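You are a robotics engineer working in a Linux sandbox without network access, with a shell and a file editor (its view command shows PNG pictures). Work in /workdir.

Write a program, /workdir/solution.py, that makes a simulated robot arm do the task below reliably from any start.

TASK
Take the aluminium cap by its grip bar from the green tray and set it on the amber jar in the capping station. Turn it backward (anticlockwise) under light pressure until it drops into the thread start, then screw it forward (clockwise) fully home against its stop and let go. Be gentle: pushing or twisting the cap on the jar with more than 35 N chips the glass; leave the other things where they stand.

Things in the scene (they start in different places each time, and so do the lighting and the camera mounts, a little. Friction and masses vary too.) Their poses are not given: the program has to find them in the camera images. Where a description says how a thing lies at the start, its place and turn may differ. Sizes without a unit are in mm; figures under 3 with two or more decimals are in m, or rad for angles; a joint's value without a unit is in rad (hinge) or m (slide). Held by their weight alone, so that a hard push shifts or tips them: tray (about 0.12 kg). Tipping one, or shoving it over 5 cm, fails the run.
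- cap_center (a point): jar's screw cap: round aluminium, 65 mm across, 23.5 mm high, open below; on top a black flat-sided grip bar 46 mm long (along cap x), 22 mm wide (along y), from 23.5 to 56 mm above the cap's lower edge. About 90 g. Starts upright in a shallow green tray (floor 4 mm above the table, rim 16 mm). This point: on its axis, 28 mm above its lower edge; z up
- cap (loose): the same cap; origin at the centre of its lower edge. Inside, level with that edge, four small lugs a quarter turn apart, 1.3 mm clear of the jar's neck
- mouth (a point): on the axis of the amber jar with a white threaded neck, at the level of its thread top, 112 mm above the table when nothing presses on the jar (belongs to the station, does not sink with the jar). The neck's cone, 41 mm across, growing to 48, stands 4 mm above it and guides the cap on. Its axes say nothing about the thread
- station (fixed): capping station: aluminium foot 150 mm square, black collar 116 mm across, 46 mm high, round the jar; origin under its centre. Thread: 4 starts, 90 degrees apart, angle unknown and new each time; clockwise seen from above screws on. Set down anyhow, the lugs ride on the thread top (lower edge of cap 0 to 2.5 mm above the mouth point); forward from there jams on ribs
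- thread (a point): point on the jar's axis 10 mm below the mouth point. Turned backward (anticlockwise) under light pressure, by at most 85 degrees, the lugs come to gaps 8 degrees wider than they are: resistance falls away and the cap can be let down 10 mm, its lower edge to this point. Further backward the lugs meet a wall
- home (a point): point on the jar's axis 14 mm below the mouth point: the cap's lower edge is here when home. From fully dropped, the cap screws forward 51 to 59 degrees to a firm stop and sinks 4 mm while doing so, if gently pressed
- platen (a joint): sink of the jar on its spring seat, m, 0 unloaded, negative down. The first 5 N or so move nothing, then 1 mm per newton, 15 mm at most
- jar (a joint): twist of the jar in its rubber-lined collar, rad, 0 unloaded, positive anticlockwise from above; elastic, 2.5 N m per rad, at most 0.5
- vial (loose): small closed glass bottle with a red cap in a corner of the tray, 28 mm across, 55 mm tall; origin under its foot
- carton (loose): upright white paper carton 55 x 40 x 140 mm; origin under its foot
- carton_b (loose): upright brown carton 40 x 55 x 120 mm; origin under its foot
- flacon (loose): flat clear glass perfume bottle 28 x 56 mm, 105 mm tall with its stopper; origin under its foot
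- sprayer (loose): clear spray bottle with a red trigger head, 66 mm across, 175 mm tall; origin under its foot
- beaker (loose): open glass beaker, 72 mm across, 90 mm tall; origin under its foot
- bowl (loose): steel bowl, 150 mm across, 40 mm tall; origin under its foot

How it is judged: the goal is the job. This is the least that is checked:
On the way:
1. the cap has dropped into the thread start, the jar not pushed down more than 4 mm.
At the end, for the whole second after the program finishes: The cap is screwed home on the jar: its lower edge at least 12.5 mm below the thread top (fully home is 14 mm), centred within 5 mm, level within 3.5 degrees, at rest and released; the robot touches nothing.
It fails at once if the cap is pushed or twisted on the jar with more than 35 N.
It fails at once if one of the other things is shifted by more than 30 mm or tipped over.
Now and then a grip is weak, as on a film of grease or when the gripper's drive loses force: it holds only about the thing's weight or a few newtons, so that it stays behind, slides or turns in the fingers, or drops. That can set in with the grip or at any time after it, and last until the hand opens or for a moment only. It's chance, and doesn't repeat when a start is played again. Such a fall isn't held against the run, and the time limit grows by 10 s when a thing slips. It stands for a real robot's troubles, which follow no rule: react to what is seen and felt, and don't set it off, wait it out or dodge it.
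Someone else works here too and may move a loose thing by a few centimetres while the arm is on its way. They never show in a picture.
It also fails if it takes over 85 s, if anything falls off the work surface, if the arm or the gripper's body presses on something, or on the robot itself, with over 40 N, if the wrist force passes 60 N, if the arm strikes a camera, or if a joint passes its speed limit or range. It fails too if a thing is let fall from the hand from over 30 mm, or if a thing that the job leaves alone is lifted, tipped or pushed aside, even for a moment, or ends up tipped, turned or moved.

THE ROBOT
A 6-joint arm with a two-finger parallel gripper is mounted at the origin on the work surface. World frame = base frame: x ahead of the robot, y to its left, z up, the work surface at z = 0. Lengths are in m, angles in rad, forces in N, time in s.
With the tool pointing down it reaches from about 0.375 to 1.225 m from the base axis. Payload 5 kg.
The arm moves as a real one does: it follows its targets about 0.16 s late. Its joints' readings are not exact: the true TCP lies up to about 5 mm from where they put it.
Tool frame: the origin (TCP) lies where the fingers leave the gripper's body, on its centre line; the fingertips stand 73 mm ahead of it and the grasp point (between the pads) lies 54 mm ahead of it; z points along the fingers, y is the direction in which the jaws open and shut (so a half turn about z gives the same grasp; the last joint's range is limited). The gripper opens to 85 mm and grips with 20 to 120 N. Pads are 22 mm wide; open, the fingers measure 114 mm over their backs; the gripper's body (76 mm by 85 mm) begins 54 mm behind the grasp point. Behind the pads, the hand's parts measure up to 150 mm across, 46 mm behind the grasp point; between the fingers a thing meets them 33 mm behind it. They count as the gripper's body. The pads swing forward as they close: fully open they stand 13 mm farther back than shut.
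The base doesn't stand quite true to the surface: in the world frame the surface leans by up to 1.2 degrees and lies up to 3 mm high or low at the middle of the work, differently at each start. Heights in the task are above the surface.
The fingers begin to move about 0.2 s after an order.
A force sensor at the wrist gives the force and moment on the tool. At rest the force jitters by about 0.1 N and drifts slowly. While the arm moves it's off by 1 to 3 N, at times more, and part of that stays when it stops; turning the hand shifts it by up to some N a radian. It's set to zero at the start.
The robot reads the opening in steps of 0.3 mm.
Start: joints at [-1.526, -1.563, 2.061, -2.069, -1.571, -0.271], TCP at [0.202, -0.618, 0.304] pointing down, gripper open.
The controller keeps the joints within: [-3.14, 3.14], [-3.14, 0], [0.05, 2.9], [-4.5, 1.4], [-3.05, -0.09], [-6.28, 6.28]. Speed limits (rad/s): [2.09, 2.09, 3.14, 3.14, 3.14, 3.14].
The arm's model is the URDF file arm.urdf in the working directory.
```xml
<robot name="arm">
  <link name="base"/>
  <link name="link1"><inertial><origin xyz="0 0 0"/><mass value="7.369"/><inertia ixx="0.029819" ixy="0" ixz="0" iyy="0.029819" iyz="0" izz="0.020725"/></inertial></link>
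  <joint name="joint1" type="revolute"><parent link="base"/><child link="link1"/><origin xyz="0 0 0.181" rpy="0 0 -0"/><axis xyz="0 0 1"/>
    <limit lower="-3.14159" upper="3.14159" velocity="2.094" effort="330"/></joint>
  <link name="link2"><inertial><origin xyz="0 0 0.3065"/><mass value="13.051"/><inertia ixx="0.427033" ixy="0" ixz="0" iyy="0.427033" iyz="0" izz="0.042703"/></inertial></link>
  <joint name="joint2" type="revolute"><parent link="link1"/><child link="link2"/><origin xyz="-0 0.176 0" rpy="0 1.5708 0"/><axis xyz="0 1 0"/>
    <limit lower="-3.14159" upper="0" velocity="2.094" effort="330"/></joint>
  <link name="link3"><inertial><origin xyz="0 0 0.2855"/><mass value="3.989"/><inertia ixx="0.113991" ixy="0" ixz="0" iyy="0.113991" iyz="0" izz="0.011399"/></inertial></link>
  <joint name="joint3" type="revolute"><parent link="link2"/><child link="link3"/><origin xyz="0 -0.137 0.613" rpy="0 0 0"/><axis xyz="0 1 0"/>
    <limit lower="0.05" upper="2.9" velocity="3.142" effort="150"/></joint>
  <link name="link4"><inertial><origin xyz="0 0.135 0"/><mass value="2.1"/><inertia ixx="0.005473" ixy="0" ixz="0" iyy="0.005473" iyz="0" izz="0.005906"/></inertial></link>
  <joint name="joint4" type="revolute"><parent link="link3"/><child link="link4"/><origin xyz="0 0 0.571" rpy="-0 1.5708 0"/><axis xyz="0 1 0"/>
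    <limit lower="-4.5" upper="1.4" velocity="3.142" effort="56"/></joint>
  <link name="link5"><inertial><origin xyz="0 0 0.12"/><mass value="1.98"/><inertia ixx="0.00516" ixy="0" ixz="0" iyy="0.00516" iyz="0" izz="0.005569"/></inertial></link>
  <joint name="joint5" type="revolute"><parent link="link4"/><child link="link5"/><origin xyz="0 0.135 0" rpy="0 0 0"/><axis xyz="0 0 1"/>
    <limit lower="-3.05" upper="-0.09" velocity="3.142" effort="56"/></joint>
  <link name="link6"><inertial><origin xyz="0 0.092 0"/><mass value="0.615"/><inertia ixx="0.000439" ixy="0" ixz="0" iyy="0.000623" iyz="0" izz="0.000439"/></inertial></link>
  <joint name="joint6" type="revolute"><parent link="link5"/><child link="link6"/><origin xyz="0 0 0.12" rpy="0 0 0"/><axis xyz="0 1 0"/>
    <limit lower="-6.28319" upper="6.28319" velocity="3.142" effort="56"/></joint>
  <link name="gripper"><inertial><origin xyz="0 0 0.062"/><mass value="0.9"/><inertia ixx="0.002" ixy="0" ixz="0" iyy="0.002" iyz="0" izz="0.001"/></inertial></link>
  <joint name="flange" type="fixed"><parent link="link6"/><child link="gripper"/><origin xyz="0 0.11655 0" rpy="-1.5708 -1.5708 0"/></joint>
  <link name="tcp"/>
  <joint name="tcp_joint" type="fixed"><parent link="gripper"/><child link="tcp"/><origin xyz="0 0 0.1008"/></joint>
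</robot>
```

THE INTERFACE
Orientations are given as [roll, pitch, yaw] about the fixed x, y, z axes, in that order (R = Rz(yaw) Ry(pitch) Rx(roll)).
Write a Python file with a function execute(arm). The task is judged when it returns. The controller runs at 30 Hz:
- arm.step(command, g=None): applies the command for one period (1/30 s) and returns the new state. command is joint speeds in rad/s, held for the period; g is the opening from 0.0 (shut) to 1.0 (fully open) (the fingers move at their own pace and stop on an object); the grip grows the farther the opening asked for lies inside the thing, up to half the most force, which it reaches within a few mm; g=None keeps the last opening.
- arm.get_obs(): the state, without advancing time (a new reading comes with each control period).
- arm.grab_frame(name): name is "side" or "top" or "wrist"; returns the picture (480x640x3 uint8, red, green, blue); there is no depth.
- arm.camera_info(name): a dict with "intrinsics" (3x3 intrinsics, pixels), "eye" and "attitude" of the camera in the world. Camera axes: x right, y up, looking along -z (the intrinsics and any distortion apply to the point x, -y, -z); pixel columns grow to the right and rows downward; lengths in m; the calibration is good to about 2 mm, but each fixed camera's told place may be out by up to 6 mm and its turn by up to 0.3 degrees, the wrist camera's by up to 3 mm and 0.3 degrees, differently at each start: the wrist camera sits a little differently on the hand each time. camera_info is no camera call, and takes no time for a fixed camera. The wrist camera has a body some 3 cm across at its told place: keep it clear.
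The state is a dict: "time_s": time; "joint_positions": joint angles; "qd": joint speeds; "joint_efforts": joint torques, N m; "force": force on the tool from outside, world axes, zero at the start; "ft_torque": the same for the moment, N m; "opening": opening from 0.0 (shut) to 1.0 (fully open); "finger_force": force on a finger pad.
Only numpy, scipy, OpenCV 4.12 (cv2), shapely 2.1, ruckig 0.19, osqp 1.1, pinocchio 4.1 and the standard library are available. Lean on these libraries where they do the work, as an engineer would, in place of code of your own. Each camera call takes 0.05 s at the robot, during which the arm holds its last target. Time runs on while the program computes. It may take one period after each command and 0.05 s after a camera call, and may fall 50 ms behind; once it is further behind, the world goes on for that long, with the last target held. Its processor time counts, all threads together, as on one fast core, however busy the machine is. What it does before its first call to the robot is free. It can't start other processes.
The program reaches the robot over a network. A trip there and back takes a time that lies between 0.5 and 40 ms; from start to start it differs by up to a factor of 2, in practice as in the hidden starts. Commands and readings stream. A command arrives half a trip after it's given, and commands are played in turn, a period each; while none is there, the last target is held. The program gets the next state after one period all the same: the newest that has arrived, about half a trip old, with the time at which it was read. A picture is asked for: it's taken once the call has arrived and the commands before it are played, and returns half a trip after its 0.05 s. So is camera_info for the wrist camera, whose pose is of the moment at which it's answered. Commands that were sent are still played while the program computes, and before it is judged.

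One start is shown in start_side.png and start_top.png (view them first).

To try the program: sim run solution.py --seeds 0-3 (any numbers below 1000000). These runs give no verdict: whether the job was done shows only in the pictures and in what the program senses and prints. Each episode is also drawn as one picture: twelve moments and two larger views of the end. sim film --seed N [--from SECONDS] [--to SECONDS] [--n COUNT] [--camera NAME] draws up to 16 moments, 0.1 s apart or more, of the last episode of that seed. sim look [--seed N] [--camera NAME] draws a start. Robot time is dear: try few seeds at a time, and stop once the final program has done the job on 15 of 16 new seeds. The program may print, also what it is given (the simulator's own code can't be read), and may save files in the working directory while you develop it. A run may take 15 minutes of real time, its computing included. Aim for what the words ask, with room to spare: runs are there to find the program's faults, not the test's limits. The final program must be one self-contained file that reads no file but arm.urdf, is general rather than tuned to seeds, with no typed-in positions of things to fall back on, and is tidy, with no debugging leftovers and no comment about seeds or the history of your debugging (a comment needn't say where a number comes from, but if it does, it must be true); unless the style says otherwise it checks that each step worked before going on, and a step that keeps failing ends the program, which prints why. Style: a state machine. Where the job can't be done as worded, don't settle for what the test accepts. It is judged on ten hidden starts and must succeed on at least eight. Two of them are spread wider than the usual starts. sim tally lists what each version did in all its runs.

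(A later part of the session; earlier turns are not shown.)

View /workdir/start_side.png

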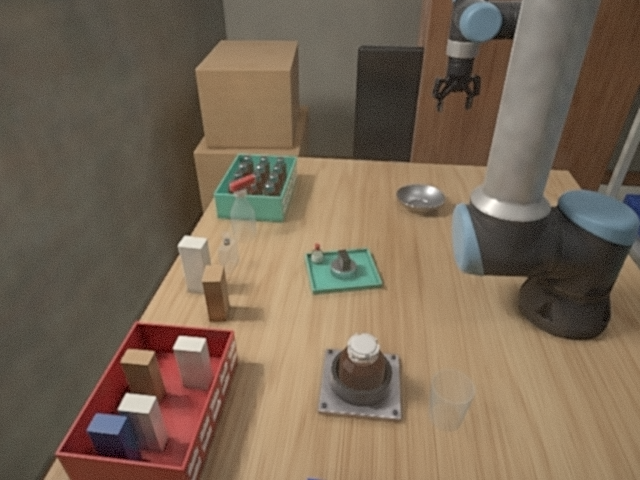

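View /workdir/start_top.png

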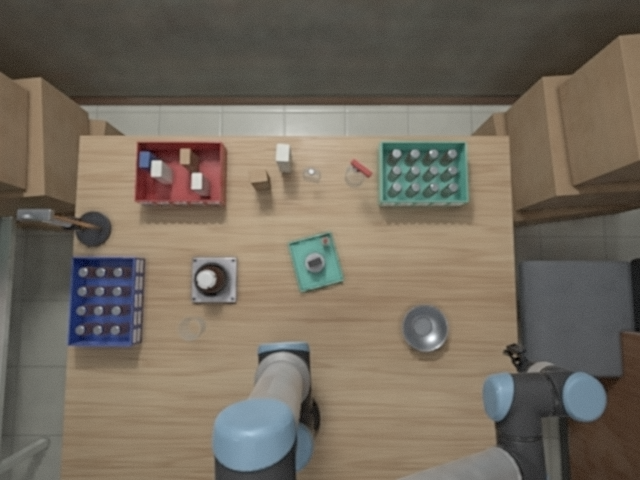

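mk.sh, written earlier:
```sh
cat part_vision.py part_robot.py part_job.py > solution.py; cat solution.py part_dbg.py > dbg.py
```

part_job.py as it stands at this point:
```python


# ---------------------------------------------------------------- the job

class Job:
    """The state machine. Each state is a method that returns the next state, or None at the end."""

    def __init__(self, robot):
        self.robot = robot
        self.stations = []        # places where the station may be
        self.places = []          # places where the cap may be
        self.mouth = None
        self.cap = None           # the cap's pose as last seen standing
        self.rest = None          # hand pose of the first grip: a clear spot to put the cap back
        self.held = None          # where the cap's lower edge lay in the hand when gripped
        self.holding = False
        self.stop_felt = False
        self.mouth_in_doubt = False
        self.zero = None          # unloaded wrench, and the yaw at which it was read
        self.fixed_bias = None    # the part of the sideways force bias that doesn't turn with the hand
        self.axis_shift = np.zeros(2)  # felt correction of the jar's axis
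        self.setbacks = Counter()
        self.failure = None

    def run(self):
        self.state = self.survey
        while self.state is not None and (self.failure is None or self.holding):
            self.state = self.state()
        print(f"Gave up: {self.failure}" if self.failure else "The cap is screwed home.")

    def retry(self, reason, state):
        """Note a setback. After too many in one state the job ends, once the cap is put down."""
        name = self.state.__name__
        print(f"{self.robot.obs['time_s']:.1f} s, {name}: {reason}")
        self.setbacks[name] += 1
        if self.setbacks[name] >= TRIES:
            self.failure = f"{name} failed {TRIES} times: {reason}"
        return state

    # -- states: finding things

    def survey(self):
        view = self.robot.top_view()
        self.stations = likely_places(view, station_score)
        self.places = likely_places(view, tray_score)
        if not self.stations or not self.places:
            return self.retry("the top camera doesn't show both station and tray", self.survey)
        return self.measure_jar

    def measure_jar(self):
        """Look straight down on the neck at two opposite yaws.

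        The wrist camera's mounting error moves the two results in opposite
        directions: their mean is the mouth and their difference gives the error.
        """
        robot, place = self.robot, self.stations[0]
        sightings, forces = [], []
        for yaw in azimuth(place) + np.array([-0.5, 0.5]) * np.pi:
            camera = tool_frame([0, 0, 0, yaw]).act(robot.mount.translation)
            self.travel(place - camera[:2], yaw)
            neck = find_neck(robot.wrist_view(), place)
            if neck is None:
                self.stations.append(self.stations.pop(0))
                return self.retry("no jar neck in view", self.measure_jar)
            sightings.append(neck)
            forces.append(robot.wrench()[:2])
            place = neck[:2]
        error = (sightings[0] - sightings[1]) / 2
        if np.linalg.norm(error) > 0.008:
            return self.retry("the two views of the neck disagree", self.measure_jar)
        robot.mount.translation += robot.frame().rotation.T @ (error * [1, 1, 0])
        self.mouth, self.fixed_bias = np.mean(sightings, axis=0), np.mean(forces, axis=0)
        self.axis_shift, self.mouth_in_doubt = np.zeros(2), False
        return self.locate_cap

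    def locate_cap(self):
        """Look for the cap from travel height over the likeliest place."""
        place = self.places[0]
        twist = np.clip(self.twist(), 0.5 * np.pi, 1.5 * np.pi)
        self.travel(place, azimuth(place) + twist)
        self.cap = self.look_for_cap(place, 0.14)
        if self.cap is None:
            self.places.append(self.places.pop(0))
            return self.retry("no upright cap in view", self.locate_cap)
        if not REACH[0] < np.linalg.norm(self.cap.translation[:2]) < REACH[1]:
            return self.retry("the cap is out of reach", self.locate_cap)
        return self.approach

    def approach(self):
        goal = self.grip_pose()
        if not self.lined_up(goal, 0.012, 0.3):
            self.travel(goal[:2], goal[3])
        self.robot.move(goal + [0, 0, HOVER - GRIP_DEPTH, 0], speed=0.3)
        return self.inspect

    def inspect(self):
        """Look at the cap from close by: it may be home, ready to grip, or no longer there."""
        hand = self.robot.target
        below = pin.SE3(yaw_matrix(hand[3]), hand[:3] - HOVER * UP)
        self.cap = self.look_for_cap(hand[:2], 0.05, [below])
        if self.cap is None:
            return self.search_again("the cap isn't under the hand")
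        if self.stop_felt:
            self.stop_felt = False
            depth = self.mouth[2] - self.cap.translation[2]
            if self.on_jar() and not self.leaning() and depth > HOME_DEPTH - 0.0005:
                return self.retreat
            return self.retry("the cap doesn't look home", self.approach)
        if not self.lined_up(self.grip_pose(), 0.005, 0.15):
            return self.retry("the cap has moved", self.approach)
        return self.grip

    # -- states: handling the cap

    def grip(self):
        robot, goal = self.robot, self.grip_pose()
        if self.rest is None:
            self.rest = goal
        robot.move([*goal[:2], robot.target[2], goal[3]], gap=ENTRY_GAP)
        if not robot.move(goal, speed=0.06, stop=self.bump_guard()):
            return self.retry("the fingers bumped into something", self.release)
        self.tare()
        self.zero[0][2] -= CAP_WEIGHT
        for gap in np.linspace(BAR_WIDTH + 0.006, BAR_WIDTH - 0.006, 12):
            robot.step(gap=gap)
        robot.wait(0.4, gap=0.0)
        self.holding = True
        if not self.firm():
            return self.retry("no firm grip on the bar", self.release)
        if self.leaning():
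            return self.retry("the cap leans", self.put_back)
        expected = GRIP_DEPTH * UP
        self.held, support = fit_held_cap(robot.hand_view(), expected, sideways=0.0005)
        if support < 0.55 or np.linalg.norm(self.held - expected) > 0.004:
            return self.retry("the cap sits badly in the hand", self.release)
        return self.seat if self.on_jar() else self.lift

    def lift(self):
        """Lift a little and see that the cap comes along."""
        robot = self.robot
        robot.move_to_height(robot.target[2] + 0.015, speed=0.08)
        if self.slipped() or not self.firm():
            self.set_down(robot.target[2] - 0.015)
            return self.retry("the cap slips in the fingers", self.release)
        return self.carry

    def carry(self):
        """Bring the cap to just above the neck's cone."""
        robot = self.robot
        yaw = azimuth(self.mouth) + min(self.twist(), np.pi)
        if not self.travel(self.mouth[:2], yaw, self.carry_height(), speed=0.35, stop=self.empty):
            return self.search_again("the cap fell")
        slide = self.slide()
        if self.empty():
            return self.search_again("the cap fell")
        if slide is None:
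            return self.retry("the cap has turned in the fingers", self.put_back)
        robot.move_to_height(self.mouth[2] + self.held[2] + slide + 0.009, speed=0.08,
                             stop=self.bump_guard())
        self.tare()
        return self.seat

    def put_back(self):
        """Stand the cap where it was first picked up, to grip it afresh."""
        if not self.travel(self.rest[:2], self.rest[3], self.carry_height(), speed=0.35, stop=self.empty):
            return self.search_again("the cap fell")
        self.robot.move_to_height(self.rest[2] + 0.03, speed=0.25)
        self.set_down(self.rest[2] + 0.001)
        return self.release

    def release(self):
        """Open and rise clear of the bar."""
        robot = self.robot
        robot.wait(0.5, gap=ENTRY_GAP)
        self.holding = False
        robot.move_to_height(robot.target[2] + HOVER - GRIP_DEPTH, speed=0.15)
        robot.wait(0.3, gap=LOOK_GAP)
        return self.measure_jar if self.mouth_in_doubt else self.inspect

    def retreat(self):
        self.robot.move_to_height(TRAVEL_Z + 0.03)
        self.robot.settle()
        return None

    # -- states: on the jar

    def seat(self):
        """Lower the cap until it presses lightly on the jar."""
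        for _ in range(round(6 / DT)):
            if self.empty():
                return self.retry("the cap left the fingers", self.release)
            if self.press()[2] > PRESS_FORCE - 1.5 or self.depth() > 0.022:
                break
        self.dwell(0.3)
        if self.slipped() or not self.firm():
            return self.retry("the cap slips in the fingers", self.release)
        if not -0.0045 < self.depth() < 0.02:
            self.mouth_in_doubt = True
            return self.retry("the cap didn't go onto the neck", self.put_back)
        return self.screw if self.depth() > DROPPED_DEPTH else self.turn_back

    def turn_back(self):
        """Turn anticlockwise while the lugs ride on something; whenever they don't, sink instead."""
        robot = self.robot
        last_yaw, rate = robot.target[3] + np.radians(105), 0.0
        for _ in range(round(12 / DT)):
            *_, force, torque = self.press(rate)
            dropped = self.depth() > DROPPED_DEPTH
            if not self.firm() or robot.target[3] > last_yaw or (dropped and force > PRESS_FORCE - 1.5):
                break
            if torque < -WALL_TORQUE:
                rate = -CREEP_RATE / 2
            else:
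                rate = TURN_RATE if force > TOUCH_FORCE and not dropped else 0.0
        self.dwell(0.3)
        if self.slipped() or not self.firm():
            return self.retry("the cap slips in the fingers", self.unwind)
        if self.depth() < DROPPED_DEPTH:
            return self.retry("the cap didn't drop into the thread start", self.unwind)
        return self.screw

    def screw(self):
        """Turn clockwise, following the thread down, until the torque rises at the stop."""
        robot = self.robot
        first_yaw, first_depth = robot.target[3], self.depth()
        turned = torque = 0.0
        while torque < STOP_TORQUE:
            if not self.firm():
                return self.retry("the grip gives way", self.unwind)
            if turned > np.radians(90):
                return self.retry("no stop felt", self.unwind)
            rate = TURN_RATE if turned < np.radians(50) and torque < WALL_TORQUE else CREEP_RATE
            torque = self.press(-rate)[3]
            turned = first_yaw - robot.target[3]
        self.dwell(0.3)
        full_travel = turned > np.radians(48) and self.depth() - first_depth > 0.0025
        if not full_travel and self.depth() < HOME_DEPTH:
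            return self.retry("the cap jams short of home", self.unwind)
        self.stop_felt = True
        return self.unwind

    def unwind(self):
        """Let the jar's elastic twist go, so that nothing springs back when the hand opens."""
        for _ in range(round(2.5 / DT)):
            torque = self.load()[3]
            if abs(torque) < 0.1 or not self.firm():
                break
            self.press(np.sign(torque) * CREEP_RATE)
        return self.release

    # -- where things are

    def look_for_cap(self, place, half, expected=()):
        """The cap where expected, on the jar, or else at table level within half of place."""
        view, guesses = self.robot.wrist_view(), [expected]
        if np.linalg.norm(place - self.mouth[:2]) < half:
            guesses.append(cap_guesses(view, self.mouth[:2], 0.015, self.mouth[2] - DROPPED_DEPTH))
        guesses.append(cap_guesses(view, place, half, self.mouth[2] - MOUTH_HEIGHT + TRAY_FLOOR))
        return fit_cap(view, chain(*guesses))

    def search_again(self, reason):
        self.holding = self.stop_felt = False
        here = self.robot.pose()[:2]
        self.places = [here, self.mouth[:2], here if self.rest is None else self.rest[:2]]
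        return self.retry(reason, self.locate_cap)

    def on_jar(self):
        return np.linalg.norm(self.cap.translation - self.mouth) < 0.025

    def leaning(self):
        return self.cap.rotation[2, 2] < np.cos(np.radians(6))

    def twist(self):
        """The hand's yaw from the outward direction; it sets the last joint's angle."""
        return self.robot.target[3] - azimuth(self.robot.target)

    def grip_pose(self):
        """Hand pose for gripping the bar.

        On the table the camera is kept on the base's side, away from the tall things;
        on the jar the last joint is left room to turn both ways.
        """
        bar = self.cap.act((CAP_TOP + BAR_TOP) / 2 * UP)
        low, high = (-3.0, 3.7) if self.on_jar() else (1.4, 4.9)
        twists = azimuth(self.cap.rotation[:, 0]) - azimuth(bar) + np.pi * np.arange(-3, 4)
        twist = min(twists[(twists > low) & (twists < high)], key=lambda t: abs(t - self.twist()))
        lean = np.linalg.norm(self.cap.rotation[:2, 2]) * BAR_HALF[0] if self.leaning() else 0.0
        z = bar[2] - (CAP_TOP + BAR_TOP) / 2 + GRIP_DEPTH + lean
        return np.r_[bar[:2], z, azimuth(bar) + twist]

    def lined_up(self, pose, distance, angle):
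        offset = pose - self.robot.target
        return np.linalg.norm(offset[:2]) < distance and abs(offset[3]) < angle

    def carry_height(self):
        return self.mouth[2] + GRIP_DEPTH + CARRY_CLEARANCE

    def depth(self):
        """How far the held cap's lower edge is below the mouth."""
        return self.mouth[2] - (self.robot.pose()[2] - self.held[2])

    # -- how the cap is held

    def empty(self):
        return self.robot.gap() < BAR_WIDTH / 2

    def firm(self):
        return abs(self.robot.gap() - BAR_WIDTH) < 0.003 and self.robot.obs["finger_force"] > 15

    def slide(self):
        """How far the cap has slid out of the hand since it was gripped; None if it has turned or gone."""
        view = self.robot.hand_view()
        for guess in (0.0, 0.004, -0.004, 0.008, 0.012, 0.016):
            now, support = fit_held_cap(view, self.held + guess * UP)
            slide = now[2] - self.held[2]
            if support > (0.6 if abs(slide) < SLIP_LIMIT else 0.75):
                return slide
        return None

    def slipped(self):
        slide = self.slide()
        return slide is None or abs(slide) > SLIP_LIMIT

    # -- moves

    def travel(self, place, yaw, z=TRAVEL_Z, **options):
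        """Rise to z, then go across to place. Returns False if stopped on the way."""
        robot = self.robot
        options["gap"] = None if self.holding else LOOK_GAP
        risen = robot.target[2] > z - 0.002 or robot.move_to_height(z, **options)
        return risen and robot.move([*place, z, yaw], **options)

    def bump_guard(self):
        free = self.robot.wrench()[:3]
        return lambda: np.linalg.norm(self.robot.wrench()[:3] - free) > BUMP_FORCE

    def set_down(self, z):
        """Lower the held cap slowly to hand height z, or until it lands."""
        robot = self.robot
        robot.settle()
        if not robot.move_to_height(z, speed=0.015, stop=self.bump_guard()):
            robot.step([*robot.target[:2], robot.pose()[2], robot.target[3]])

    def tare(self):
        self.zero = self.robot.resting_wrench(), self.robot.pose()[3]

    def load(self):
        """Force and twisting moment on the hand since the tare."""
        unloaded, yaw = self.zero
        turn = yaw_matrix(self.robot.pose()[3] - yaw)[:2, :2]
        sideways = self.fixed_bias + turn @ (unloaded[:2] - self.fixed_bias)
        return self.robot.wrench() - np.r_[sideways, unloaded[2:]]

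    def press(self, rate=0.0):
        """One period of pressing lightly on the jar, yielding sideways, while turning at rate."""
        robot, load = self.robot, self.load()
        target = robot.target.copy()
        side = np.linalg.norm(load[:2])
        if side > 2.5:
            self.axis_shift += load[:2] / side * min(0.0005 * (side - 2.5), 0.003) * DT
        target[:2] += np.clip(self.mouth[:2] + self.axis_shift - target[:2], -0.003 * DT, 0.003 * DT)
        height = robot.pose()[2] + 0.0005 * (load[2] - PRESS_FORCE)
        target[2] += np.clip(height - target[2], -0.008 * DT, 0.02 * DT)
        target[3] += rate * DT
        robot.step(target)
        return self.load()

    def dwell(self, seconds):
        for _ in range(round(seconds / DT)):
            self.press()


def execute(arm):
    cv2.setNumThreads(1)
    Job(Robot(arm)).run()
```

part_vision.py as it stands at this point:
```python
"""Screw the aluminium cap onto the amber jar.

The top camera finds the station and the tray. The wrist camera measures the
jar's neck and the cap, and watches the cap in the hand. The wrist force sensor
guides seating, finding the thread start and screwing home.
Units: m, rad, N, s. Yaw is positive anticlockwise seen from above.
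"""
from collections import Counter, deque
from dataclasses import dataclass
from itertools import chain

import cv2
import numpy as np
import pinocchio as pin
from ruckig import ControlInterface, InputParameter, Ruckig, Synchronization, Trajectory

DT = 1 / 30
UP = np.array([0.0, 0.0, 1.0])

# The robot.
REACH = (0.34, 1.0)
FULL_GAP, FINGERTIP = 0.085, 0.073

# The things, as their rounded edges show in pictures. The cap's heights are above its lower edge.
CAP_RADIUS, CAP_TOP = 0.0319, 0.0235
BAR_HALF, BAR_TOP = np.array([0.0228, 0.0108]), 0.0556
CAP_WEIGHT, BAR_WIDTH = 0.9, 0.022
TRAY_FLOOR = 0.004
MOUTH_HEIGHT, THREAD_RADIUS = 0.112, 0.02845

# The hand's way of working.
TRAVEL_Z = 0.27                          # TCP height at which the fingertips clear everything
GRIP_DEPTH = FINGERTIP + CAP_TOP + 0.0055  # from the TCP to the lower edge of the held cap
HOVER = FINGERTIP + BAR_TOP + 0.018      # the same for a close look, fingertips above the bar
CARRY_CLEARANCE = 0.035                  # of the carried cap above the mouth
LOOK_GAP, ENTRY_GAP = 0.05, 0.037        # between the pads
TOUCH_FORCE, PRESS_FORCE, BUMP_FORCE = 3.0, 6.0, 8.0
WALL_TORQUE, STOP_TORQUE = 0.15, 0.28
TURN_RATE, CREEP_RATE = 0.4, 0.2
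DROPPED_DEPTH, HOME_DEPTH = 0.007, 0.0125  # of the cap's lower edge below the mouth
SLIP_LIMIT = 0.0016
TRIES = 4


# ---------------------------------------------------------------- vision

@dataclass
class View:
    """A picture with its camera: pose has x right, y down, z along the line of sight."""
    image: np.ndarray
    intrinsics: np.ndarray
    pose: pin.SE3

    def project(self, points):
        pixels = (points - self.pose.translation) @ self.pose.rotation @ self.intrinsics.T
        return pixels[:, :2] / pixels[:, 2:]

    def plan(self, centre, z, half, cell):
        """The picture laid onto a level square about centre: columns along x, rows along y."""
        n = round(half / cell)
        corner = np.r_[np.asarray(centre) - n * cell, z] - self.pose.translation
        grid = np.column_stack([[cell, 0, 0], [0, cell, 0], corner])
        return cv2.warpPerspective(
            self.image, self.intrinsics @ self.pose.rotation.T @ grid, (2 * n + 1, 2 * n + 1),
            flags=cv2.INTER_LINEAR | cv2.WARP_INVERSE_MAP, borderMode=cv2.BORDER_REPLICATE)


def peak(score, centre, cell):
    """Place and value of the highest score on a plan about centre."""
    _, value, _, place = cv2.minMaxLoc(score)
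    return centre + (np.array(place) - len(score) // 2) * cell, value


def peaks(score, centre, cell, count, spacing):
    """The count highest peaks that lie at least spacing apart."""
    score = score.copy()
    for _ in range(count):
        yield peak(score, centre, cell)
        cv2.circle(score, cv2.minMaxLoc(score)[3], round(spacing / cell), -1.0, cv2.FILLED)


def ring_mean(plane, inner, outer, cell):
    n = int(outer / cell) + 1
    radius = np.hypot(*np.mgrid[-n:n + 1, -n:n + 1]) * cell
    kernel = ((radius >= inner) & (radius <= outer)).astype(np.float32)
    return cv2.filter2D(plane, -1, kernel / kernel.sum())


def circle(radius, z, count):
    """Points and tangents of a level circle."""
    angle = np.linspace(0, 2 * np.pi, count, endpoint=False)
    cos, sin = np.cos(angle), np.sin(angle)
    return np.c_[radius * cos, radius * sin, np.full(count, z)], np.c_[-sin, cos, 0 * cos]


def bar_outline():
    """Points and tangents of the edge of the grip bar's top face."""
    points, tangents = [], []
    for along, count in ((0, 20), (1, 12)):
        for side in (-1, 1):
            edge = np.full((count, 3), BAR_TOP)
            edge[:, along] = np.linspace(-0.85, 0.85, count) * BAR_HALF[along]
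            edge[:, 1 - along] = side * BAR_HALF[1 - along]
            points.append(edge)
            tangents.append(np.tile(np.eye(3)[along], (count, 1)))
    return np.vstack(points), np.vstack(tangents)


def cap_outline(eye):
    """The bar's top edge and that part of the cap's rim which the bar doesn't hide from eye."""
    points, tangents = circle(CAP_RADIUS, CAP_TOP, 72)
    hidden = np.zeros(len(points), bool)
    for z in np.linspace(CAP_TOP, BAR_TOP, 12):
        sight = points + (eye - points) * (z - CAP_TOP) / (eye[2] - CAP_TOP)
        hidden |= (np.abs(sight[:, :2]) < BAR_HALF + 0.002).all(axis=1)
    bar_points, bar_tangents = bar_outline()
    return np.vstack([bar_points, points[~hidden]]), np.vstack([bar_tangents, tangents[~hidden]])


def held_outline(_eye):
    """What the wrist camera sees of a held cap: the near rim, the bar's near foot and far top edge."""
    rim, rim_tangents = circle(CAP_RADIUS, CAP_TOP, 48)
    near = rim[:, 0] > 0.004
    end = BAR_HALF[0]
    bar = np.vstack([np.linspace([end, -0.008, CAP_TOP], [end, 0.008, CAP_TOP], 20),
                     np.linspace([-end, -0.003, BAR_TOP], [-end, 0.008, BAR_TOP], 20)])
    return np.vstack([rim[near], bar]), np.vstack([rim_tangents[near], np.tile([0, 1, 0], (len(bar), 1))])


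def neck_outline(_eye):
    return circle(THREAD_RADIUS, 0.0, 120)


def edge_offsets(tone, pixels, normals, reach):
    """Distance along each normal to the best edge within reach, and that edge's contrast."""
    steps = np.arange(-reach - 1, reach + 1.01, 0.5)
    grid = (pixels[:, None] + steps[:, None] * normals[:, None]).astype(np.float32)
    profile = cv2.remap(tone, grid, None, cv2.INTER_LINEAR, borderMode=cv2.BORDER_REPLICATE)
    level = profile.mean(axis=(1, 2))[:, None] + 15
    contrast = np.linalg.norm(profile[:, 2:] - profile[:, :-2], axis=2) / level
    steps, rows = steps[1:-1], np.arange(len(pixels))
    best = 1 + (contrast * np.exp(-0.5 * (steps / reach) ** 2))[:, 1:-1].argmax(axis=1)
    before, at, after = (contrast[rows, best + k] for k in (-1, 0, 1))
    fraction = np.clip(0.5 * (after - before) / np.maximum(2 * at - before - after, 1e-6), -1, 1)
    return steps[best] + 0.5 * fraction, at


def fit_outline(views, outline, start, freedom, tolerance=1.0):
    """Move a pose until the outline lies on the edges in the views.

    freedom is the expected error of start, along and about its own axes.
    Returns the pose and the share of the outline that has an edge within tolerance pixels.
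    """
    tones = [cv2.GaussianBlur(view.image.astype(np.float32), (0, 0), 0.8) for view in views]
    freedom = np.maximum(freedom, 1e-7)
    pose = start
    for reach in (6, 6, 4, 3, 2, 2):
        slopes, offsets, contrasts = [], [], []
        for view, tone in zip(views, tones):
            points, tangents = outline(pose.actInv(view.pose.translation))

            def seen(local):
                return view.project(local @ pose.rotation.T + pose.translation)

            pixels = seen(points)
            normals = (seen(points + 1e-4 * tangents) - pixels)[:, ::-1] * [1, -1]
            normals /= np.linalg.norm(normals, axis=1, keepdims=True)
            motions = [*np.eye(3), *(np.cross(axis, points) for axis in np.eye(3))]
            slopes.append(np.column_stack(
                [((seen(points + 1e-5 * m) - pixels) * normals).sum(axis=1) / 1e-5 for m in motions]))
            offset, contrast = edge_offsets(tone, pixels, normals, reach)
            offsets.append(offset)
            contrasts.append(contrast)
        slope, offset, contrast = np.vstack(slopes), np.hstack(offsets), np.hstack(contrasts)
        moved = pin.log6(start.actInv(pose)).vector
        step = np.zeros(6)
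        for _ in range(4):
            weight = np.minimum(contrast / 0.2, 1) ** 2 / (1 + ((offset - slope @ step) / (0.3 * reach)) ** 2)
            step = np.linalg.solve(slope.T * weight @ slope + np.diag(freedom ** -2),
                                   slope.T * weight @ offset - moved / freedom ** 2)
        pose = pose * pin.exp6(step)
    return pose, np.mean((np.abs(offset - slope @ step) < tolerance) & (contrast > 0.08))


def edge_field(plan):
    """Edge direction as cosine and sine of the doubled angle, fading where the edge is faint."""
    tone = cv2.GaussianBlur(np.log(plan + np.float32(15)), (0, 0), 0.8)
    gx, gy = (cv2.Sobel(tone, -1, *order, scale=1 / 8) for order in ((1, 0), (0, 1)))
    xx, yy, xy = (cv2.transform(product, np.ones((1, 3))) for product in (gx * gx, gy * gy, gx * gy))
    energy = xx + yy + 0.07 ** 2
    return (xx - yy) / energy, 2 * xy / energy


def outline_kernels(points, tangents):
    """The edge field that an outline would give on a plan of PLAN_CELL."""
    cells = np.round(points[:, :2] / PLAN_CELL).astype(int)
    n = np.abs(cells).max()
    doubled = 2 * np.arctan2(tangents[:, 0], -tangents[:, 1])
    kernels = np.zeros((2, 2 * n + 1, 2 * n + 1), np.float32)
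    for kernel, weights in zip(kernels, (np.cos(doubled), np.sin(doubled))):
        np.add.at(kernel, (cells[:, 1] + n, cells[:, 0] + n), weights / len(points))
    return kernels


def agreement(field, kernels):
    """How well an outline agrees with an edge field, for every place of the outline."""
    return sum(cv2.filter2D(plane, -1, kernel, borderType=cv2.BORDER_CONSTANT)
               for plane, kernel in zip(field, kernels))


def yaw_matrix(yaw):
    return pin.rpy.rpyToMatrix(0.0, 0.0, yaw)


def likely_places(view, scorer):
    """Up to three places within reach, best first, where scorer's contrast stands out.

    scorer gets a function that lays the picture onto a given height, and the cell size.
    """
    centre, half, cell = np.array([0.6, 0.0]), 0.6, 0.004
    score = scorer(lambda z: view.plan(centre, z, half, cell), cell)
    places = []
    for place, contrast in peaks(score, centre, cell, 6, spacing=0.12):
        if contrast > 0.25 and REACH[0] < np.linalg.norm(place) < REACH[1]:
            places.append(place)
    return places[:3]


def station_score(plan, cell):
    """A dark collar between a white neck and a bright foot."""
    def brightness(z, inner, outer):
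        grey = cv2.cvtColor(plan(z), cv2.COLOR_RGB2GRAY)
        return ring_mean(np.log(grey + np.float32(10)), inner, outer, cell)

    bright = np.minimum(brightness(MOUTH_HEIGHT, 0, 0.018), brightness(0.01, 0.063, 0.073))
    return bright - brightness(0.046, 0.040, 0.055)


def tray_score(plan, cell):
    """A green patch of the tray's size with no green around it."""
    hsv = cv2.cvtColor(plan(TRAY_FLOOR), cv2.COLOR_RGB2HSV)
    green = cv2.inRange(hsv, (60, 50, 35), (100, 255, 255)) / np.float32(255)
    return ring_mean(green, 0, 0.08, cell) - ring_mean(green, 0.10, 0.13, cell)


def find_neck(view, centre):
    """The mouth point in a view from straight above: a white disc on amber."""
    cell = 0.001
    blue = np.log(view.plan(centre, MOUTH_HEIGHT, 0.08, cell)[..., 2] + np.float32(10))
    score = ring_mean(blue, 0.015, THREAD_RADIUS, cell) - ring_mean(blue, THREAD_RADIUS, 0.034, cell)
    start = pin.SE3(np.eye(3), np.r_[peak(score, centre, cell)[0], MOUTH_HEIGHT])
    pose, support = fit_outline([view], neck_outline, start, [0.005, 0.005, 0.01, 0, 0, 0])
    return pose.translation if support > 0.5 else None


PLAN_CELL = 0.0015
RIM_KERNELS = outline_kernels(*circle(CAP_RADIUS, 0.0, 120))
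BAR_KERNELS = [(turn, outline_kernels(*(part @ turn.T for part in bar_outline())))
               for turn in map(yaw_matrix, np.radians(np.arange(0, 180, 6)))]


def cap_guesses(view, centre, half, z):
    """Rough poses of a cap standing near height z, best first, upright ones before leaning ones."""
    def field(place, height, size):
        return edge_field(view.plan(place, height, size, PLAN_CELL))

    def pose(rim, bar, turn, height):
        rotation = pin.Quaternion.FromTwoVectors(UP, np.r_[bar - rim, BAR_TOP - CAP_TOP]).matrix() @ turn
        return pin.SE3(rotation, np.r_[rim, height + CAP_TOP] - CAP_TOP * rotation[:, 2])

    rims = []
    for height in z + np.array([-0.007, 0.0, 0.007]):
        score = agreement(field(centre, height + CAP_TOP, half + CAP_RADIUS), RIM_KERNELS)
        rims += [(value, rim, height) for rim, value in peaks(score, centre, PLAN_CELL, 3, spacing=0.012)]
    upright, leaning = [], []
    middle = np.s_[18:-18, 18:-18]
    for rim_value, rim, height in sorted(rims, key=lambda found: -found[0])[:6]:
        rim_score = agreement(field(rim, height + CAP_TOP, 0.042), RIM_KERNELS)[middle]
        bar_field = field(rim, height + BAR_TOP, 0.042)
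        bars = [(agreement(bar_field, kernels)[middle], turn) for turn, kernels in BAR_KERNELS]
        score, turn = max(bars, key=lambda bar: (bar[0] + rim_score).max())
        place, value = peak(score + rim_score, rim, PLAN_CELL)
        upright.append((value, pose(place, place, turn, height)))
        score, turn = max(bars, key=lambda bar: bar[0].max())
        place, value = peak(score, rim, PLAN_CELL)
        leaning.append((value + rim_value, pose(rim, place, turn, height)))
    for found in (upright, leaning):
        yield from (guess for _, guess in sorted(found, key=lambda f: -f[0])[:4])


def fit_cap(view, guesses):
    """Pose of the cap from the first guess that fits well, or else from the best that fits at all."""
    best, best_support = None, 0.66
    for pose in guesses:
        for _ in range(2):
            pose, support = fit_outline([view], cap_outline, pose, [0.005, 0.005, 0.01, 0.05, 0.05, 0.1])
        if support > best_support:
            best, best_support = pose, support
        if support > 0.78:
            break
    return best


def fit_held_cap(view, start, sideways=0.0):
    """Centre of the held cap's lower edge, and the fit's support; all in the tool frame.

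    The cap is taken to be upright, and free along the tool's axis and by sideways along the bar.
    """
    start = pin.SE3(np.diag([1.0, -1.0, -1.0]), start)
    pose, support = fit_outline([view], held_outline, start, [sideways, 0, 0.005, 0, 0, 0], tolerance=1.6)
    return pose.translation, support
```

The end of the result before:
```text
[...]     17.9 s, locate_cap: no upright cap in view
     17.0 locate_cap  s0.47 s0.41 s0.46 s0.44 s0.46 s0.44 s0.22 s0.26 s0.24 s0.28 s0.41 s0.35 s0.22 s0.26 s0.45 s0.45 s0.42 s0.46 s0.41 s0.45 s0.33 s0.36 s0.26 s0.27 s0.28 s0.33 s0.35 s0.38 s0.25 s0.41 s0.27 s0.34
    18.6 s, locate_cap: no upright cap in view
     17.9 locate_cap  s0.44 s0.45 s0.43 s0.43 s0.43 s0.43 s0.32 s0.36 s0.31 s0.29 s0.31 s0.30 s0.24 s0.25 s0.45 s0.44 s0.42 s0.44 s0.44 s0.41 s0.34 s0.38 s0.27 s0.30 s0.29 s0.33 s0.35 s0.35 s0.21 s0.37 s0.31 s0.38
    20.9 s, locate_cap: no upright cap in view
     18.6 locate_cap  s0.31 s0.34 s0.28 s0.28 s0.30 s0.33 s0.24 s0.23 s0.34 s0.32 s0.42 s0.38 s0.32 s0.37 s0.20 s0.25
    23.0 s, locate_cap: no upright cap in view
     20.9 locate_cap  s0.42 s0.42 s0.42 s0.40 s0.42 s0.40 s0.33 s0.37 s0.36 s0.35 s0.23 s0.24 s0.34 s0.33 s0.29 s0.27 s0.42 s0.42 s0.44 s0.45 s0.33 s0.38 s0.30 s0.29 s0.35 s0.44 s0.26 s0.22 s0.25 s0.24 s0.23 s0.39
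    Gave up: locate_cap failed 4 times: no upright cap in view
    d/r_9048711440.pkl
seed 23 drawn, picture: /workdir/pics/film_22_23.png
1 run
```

```bash
cd /workdir; python - <<'E'
import pickle,cv2,numpy as np
R=[]
for f,ks in (('d/r_8820060131.pkl',(7,9)),('d/r_8882707388.pkl',(7,9)),('d/r_9048711440.pkl',(8,10))):
    P=pickle.load(open(f,'rb'))[0];R.append(np.vstack([P[k][1][...,::-1] for k in ks]))
cv2.imwrite('m.png',np.hstack(R))
E
sim film --seed 21 --from 13.9 --to 15.4 --n 16 --camera side; sim film --seed 23 --from 16 --to 17.5 --n 16 --camera side
```

View /workdir/m.png

```text
picture: /workdir/pics/part_0_21.png
picture: /workdir/pics/part_1_23.png
```

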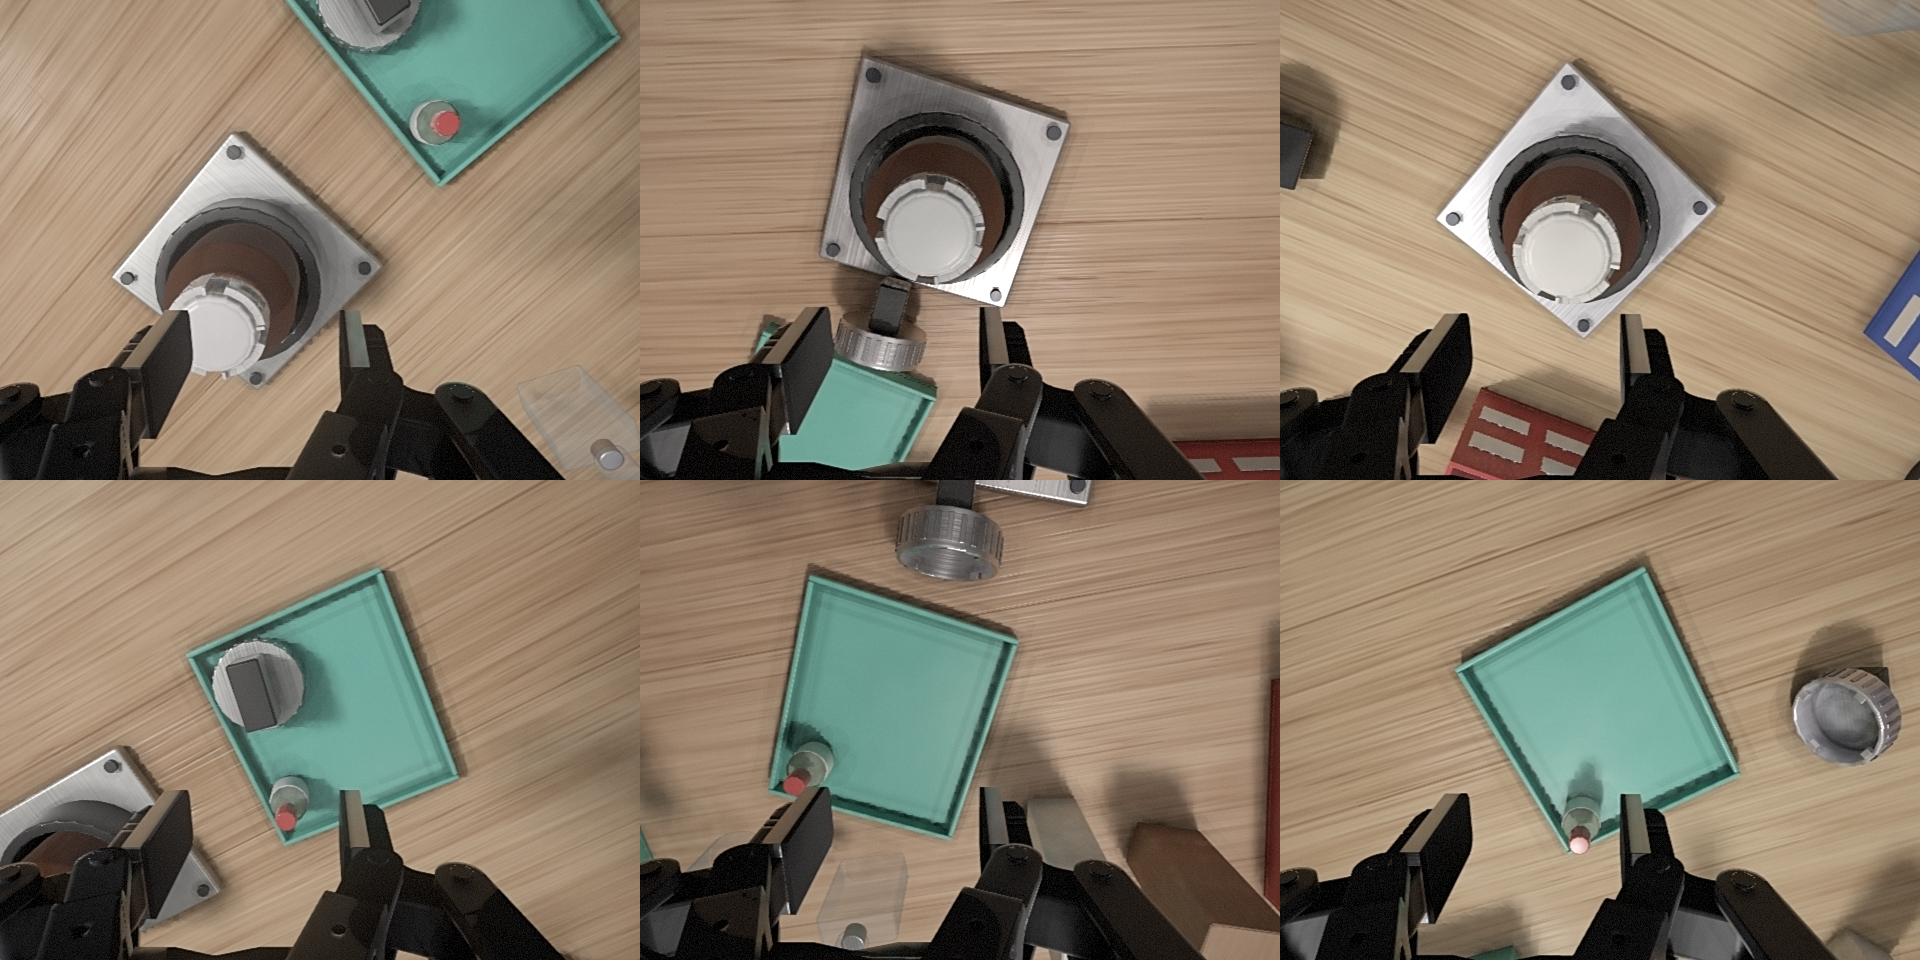

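```bash
cd /workdir; python - <<'E'
s=open('part_job.py').read()
def rep(a,b):
    global s
    assert s.count(a)==1,a
    s=s.replace(a,b)
a=s.index('    def locate_cap');b=s.index('    def approach')
s=s[:a]+'''    def locate_cap(self):
        """Look over each likely place; every new round looks past the fingers from the other side."""
        twist = np.clip(self.twist(), 0.5 * np.pi, 1.5 * np.pi)
        if self.setbacks["locate_cap"]:
            twist = 1.5 * np.pi if twist < np.pi else 0.5 * np.pi
        for place in self.places:
            self.travel(place, azimuth(place) + twist)
            self.cap = self.look_for_cap(place, 0.17)
            if self.cap is not None:
                return self.approach
        return self.retry("no upright cap within reach", self.locate_cap)

'''+s[b:]
rep('''        return fit_cap(view, chain(*guesses))
''','''        cap = fit_cap(view, chain(*guesses))
        return cap if cap is not None and self.possible(cap.translation) else None

    def possible(self, place):
        """Whether a cap could stand there: on the jar, or within reach and clear of the collar."""
        if np.linalg.norm(place - self.mouth) < ON_JAR:
            return True
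        return (np.linalg.norm((place - self.mouth)[:2]) > 0.075 and in_reach(place)
                and abs(place[2] - (self.mouth[2] - MOUTH_HEIGHT)) < 0.03)
''')
rep('''        self.places = [here, self.mouth[:2], here if self.rest is None else self.rest[:2]]
''','''        first = here if self.rest is None else self.rest[:2]
        self.places = [(here + first) / 2, self.mouth[:2], first]
''')
rep("self.mouth) < 0.025","self.mouth) < ON_JAR")
rep('''        return self.cap.rotation[2, 2] < np.cos(np.radians(6))
''','''        """Whether the cap stands askew. One that has dropped over the neck can't."""
        over_neck = self.on_jar() and self.cap.translation[2] < self.mouth[2] - 0.005
        return self.cap.rotation[2, 2] < np.cos(np.radians(6)) and not over_neck
''')
rep("if self.on_jar() and not self.leaning() and depth","if self.on_jar() and depth")
rep('''        robot.move_to_height(self.mouth[2] + self.held[2] + slide + 0.009, speed=0.08,
                             stop=self.bump_guard())
''','''        bumped = self.bump_guard()
        if not robot.move_to_height(self.mouth[2] + self.held[2] + slide + 0.009, speed=0.06,
                                    stop=lambda: bumped() or self.empty()):
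            if self.empty():
                return self.search_again("the cap fell")
            return self.retry("the cap met the jar too early", self.put_back)
''')
rep("depth > HOME_DEPTH - 0.0005","depth > HOME_DEPTH")
rep("force > PRESS_FORCE - 1.5):","force > SEATED_FORCE):")
rep("> PRESS_FORCE - 1.5 or","> SEATED_FORCE or")
rep('''            if not self.firm() or robot.target[3] > last_yaw or (dropped and force > SEATED_FORCE):''','''            if (dropped and force > SEATED_FORCE) or robot.target[3] > last_yaw or not self.firm():''')
rep("        self.robot = robot\n","        self.robot = robot\n        self.state = self.survey\n")
rep("        self.state = self.survey\n        while","        while")
open('part_job.py','w').write(s)
s=open('part_vision.py').read()
a=s.index('def likely_places');b=s.index('def station_score')
s=s[:a]+'''def in_reach(place):
    return REACH[0] < np.linalg.norm(place[:2]) < REACH[1]


def likely_places(view, scorer):
    """The places within reach, best first, where scorer's contrast stands out.

    scorer gets a function that lays the picture onto a given height, and the cell size.
    """
    half, cell = 0.6, 0.004
    centre = np.array([half, 0.0])
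    score = scorer(lambda z: view.plan(centre, z, half, cell), cell)
    found = [(place, value) for place, value in peaks(score, centre, cell, 5, 0.12) if in_reach(place)]
    return [place for place, value in found if value > max(0.25, 0.7 * found[0][1])]


'''+s[b:]
rep("PLAN_CELL = 0.0015\nRIM","RIM")
a=s.index('# The hand\'s way');b=s.index('\n\n# ------')
s=s[:a]+'''# The way of working.
TRAVEL_Z = 0.27                            # TCP height at which the fingertips clear everything
GRIP_DEPTH = FINGERTIP + CAP_TOP + 0.0055  # from the TCP to the lower edge of the held cap
HOVER = FINGERTIP + BAR_TOP + 0.018        # the same for a close look, fingertips above the bar
CARRY_CLEARANCE = 0.035                    # of the carried cap above the mouth
LOOK_GAP, ENTRY_GAP = 0.05, 0.037          # between the pads
TOUCH_FORCE, SEATED_FORCE, PRESS_FORCE, BUMP_FORCE = 3.0, 4.5, 6.0, 8.0
WALL_TORQUE, STOP_TORQUE = 0.15, 0.28
TURN_RATE, CREEP_RATE = 0.4, 0.2
DROPPED_DEPTH, HOME_DEPTH = 0.007, 0.0125  # of the cap's lower edge below the mouth
ON_JAR = 0.025                             # a cap this near the mouth is on the jar
SLIP_LIMIT = 0.0016
PLAN_CELL = 0.0015                         # grid on which the cap is searched for
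TRIES = 4
'''+s[b:]
open('part_vision.py','w').write(s)
E
sed -i 's/x,\*_SUP)/x,*_SUP[-3:])/' part_dbg.py
sh mk.sh; sim run dbg.py --seeds 30-37 | tee o2.txt | grep -v -e drawn -e printed -e survey
```

```text
seed 30: ran (30.93 s, 0.12 s of it while the program computed)
  peaks (forces smoothed over 0.04 s; joint_speed as a share of its limit): {'wrist_N': 5.85, 'joint_speed': 0.7}
     0.0 measure_jar (array([0.4459, 0.1361, 0.1048]), array([ 0.0772,  0.0209, -0.0697])) s0.78 s0.77
     5.6 locate_cap [ 549.2 -125.5    0.1] [-0.9 -0.7  0.2] s0.98 s0.98
     9.6 inspect [ 550.1 -125.1    0.5] [   0.9    1.7 -179.3] s0.88 s0.86
     10.0 grip  s0.78(0.1,101.6)
     12.7 lift  s0.78(0.1,101.6)
     13.6 carry  s0.92(0.1,101.3)
     17.5 seat depth 0.6 turn 0 Fz -0.7..6.0 Tz -0.01..0.01 shift [0. 0.] load [-1.1 -0.5  5.7 -0. ] s0.92(0.1,101.3)
     19.2 turn_back depth 10.3 turn 34 Fz -0.8..6.6 Tz -0.06..-0.00 shift [0. 0.] load [-1.1 -0.1  5.5 -0. ] s0.97(0.1,101.3)
     22.4 screw depth 14.9 turn -64 Fz 1.1..6.8 Tz -0.04..0.37 shift [0. 0.] load [-1.   0.4  5.5  0.4]
     26.1 unwind depth 15.0 turn 9 Fz 4.4..6.2 Tz 0.08..0.36 shift [0. 0.] load [-1.3  0.7  5.6  0.1]
     28.3 inspect [  1.3  -0.  -15. ] [  0.7   1.8 176.5] s0.81 s0.82
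    The cap is screwed home.
    d/r_9256492603.pkl
seed 31: ran (30.47 s, 0.23 s of it while the program computed)
  peaks (forces smoothed over 0.04 s; joint_speed as a share of its limit): {'wrist_N': 10.42, 'joint_speed': 0.7}
     0.0 measure_jar (array([ 0.5549, -0.1797,  0.1115]), array([ 0.0743,  0.0177, -0.0697])) s0.80 s0.80
     5.0 locate_cap [463.8  78.4   1.8] [ -0.9   1.3 127.4] s0.96 s0.96
     8.7 inspect [463.4  78.2   2.7] [ -1.5   1.5 127.3] s0.88 s0.88
     9.1 grip  s0.92(-0.3,102.3)
     11.8 lift  s0.94(-0.3,102.1)
     12.7 carry  s0.95(-0.3,102.2)
     16.6 seat depth 0.4 turn 0 Fz -0.4..6.2 Tz -0.01..0.01 shift [0. 0.] load [-1.   1.2  5.8 -0. ] s0.92(-0.3,102.2)
     18.3 turn_back depth 10.7 turn 24 Fz 0.1..6.3 Tz -0.21..0.00 shift [-0. -0.] load [-1.9 -0.3  5.8 -0.1] s0.92(-0.3,102.1)
     21.4 screw depth 14.9 turn -71 Fz 1.3..6.4 Tz -0.11..0.37 shift [-0.2  0.1] load [-2.1  1.8  5.8  0.4]
     25.7 unwind depth 14.7 turn 9 Fz 5.2..6.2 Tz 0.09..0.37 shift [-0.2  0.1] load [-1.4  0.9  5.7  0.1]
     27.9 inspect [ -1.1  -0.8 -15.2] [-1.  -0.  62.9] s0.90 s0.92
    The cap is screwed home.
    d/r_9259763544.pkl
seed 32: ran (32.33 s, 0.14 s of it while the program computed)
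  peaks (forces smoothed over 0.04 s; joint_speed as a share of its limit): {'wrist_N': 5.3, 'joint_speed': 0.7}
     0.0 measure_jar (array([ 0.4573, -0.2034,  0.1126]), array([ 0.0755,  0.0208, -0.0697])) s0.77 s0.82
     5.0 locate_cap [503.2 139.5   4.9] [  0.2   0.8 172.3] s0.98 s0.98
     9.1 inspect [503.8 139.1   5.2] [  0.3   1.5 172.6] s0.89 s0.90
     9.6 grip  s0.94(-0.7,102.8)
     12.3 lift  s0.94(-0.7,102.8)
     13.2 carry  s0.90(-0.7,102.8)
     17.3 seat depth 0.9 turn 0 Fz -0.5..6.3 Tz -0.01..0.02 shift [0. 0.] load [-0.5  1.1  5.6  0. ] s0.86(-0.7,102.8)
     19.0 turn_back depth 10.8 turn 60 Fz -0.6..6.4 Tz -0.06..0.01 shift [0. 0.] load [-1.   0.3  5.5 -0. ] s0.83(-0.7,102.9)
     23.6 screw depth 15.3 turn -66 Fz 0.5..6.6 Tz -0.01..0.36 shift [0. 0.] load [-1.6  1.2  5.5  0.4]
     27.6 unwind depth 15.4 turn 9 Fz 5.0..6.0 Tz 0.08..0.36 shift [0. 0.] load [-2.4  0.6  5.6  0.1]
     29.8 inspect [ -0.2  -0.1 -13.6] [ -0.3   0.7 136.6] s0.84 s0.85
    The cap is screwed home.
    d/r_9263029522.pkl
seed 33: ran (29.09 s, 0.12 s of it while the program computed)
  peaks (forces smoothed over 0.04 s; joint_speed as a share of its limit): {'wrist_N': 5.82, 'joint_speed': 0.7}
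     0.0 measure_jar (array([ 0.5523, -0.1592,  0.1104]), array([ 0.073 ,  0.0203, -0.0697])) s0.78 s0.78
     5.0 locate_cap [519.3 100.5   0.9] [  0.4  -0.5 164.6] s1.00 s0.99
     8.8 inspect [519.2 100.1   1. ] [  0.5  -0.8 164.7] s0.90 s0.90
     9.2 grip  s0.79(-0.7,102.9)
     11.8 lift  s0.79(-0.7,102.8)
     12.7 carry  s0.84(-0.7,102.6)
     16.5 seat depth 1.5 turn 0 Fz -0.6..6.1 Tz -0.01..0.01 shift [0. 0.] load [-1.1 -0.1  5.4 -0. ] s0.81(-0.7,102.6)
     18.2 turn_back depth 11.5 turn 10 Fz -0.4..5.9 Tz -0.03..0.01 shift [0. 0.] load [-0.5 -1.2  5.5 -0. ] s0.79(-0.7,102.7)
     20.4 screw depth 15.7 turn -67 Fz 2.1..6.1 Tz -0.01..0.35 shift [-0.3 -0.4] load [-2.2 -2.2  5.5  0.4]
     24.4 unwind depth 15.8 turn 8 Fz 4.6..5.9 Tz 0.09..0.35 shift [-0.3 -0.4] load [-1.4 -1.7  5.2  0.1]
     26.6 inspect [ -0.5  -0.8 -14.5] [ 0.6  0.9 89.4] s0.90 s0.90
    The cap is screwed home.
    d/r_9261930737.pkl
seed 34: ran (35.79 s, 0.14 s of it while the program computed)
  peaks (forces smoothed over 0.04 s; joint_speed as a share of its limit): {'wrist_N': 5.71, 'joint_speed': 0.7}
     0.0 measure_jar (array([0.5148, 0.1229, 0.1101]), array([ 0.0777,  0.0216, -0.0697])) s0.78 s0.78
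     5.5 locate_cap [498.  -92.8   1.3] [  0.1   0.2 158. ] s0.97 s0.98
     9.2 inspect [497.1 -92.7   1.2] [  0.1  -1.1 158.3] s0.83 s0.83
    12.2 s, grip: no firm grip on the bar
     9.6 grip 
     13.6 inspect [497.  -92.6   1.2] [ -0.1  -1.8 158.3] s0.86 s0.84
     13.7 grip  s0.92(0.5,102.0)
     16.3 lift  s0.87(0.5,102.0)
     17.2 carry  s0.83(0.5,102.6)
     20.9 seat depth 0.1 turn 0 Fz -0.5..6.1 Tz -0.01..0.01 shift [0. 0.] load [0.3 0.6 5.8 0. ] s0.86(0.5,102.7)
     22.7 turn_back depth 10.0 turn 45 Fz 0.2..6.6 Tz -0.18..0.01 shift [0.2 0.4] load [ 0.1  2.8  5.9 -0.1] s0.86(0.5,102.5)
     26.7 screw depth 14.6 turn -71 Fz 1.6..6.3 Tz -0.11..0.36 shift [0.2 0.2] load [ 0.5 -3.1  5.4  0.4]
     31.1 unwind depth 14.7 turn 9 Fz 3.2..6.1 Tz 0.08..0.36 shift [0.2 0.2] load [ 1.1 -1.4  5.4  0.1]
     33.2 inspect [  1.1  -0.6 -15.2] [ -0.1   0.9 166.1] s0.85 s0.87
    The cap is screwed home.
    d/r_9327346753.pkl
seed 35: ran (30.72 s, 0.13 s of it while the program computed)
  peaks (forces smoothed over 0.04 s; joint_speed as a share of its limit): {'wrist_N': 6.18, 'joint_speed': 0.7}
     0.0 measure_jar (array([ 0.5081, -0.1286,  0.1094]), array([ 0.0778,  0.0205, -0.0697])) s0.78 s0.78
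     5.1 locate_cap [443.8 155.9   3.8] [  0.    0.3 160.6] s0.98 s0.99
     8.9 inspect [443.1 156.5   4. ] [ -0.4  -1.2 160.5] s0.85 s0.87
     9.4 grip  s0.83(-0.4,103.1)
     12.0 lift  s0.83(-0.4,103.0)
     12.9 carry  s0.84(-0.4,102.8)
     16.9 seat depth 1.3 turn 0 Fz -0.4..6.2 Tz -0.01..0.01 shift [0. 0.] load [-0.6  0.1  5.9 -0. ] s0.84(-0.4,102.9)
     18.6 turn_back depth 11.1 turn 36 Fz -0.1..7.0 Tz -0.05..0.01 shift [0. 0.] load [ 0.4  0.2  5.6 -0. ] s0.83(-0.4,102.8)
     22.3 screw depth 15.6 turn -63 Fz -0.0..6.4 Tz -0.01..0.37 shift [-0.2 -0.2] load [-2.1 -2.   5.4  0.4]
     26.0 unwind depth 15.6 turn 9 Fz 3.8..6.2 Tz 0.07..0.37 shift [-0.2 -0.2] load [-1.8 -1.5  4.9  0.1]
     28.2 inspect [  0.6  -0.8 -14.3] [ -0.2   0.5 109.5] s0.82 s0.84
    The cap is screwed home.
    d/r_9326308499.pkl
seed 36: ran (30.8 s, 0.12 s of it while the program computed)
  peaks (forces smoothed over 0.04 s; joint_speed as a share of its limit): {'wrist_N': 6.24, 'joint_speed': 0.7}
     0.0 measure_jar (array([0.6108, 0.1023, 0.1109]), array([ 0.0751,  0.0197, -0.0697])) s0.80 s0.77
     5.5 locate_cap [ 557.2 -146.     3.4] [-0.1  0.5 17.3] s0.98 s0.98
     9.5 inspect [ 556.7 -146.     4. ] [   0.4   -2.4 -162.7] s0.86 s0.83
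     9.9 grip  s0.98(0.2,102.8)
     12.6 lift  s0.98(0.2,102.8)
     13.4 carry  s1.00(0.2,102.4)
     17.3 seat depth 1.2 turn 0 Fz -0.2..6.3 Tz -0.01..0.01 shift [0. 0.] load [-1.   0.4  5.8 -0. ] s0.97(0.2,102.5)
     19.0 turn_back depth 11.2 turn 17 Fz 0.4..6.2 Tz -0.19..0.00 shift [0.4 0.4] load [ 1.   2.   5.8 -0.1] s0.97(0.2,102.8)
     21.7 screw depth 15.5 turn -71 Fz 0.9..6.9 Tz -0.10..0.35 shift [ 0.5 -0.5] load [ 0.3 -3.5  4.1  0.3]
     26.1 unwind depth 15.6 turn 8 Fz 2.8..6.4 Tz 0.09..0.35 shift [ 0.5 -0.6] load [-0.4 -1.8  4.4  0.1]
     28.2 inspect [  0.1  -0.1 -14.9] [  0.2  -2.  145.5] s0.81 s0.82
    The cap is screwed home.
    d/r_9329379572.pkl
seed 37: ran (30.74 s, 0.12 s of it while the program computed)
  peaks (forces smoothed over 0.04 s; joint_speed as a share of its limit): {'wrist_N': 7.52, 'joint_speed': 0.7}
     0.0 measure_jar (array([ 0.439 , -0.1989,  0.1103]), array([ 0.0764,  0.0211, -0.0697])) s0.77 s0.78
     4.9 locate_cap [504.3  81.1  -3. ] [  1.1   0.3 173.3] s0.99 s0.99
     8.9 inspect [503.8  80.5  -2.7] [  1.1   0.4 173.8] s0.91 s0.88
     9.4 grip  s0.86(-1.0,102.8)
     12.1 lift  s0.86(-1.0,102.9)
     13.0 carry  s0.83(-1.0,102.8)
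     16.9 seat depth 0.6 turn 0 Fz -0.5..6.0 Tz -0.01..0.01 shift [0. 0.] load [-0.8  0.2  5.7 -0. ] s0.84(-1.0,102.7)
     18.7 turn_back depth 10.8 turn 37 Fz -0.6..6.9 Tz -0.05..0.01 shift [0. 0.] load [-0.9  0.7  5.6 -0. ] s0.89(-1.0,102.8)
     22.2 screw depth 15.2 turn -65 Fz 0.2..6.3 Tz -0.02..0.38 shift [0. 0.] load [ 0.  -0.1  5.6  0.4]
     26.0 unwind depth 15.2 turn 9 Fz 4.6..6.0 Tz 0.10..0.38 shift [0. 0.] load [0.2 0.2 5.6 0.1]
     28.2 inspect [  0.1  -0.3 -13.9] [  0.3   1.1 122.3] s0.84 s0.86
    The cap is screwed home.
    d/r_9329205222.pkl
8 run
```

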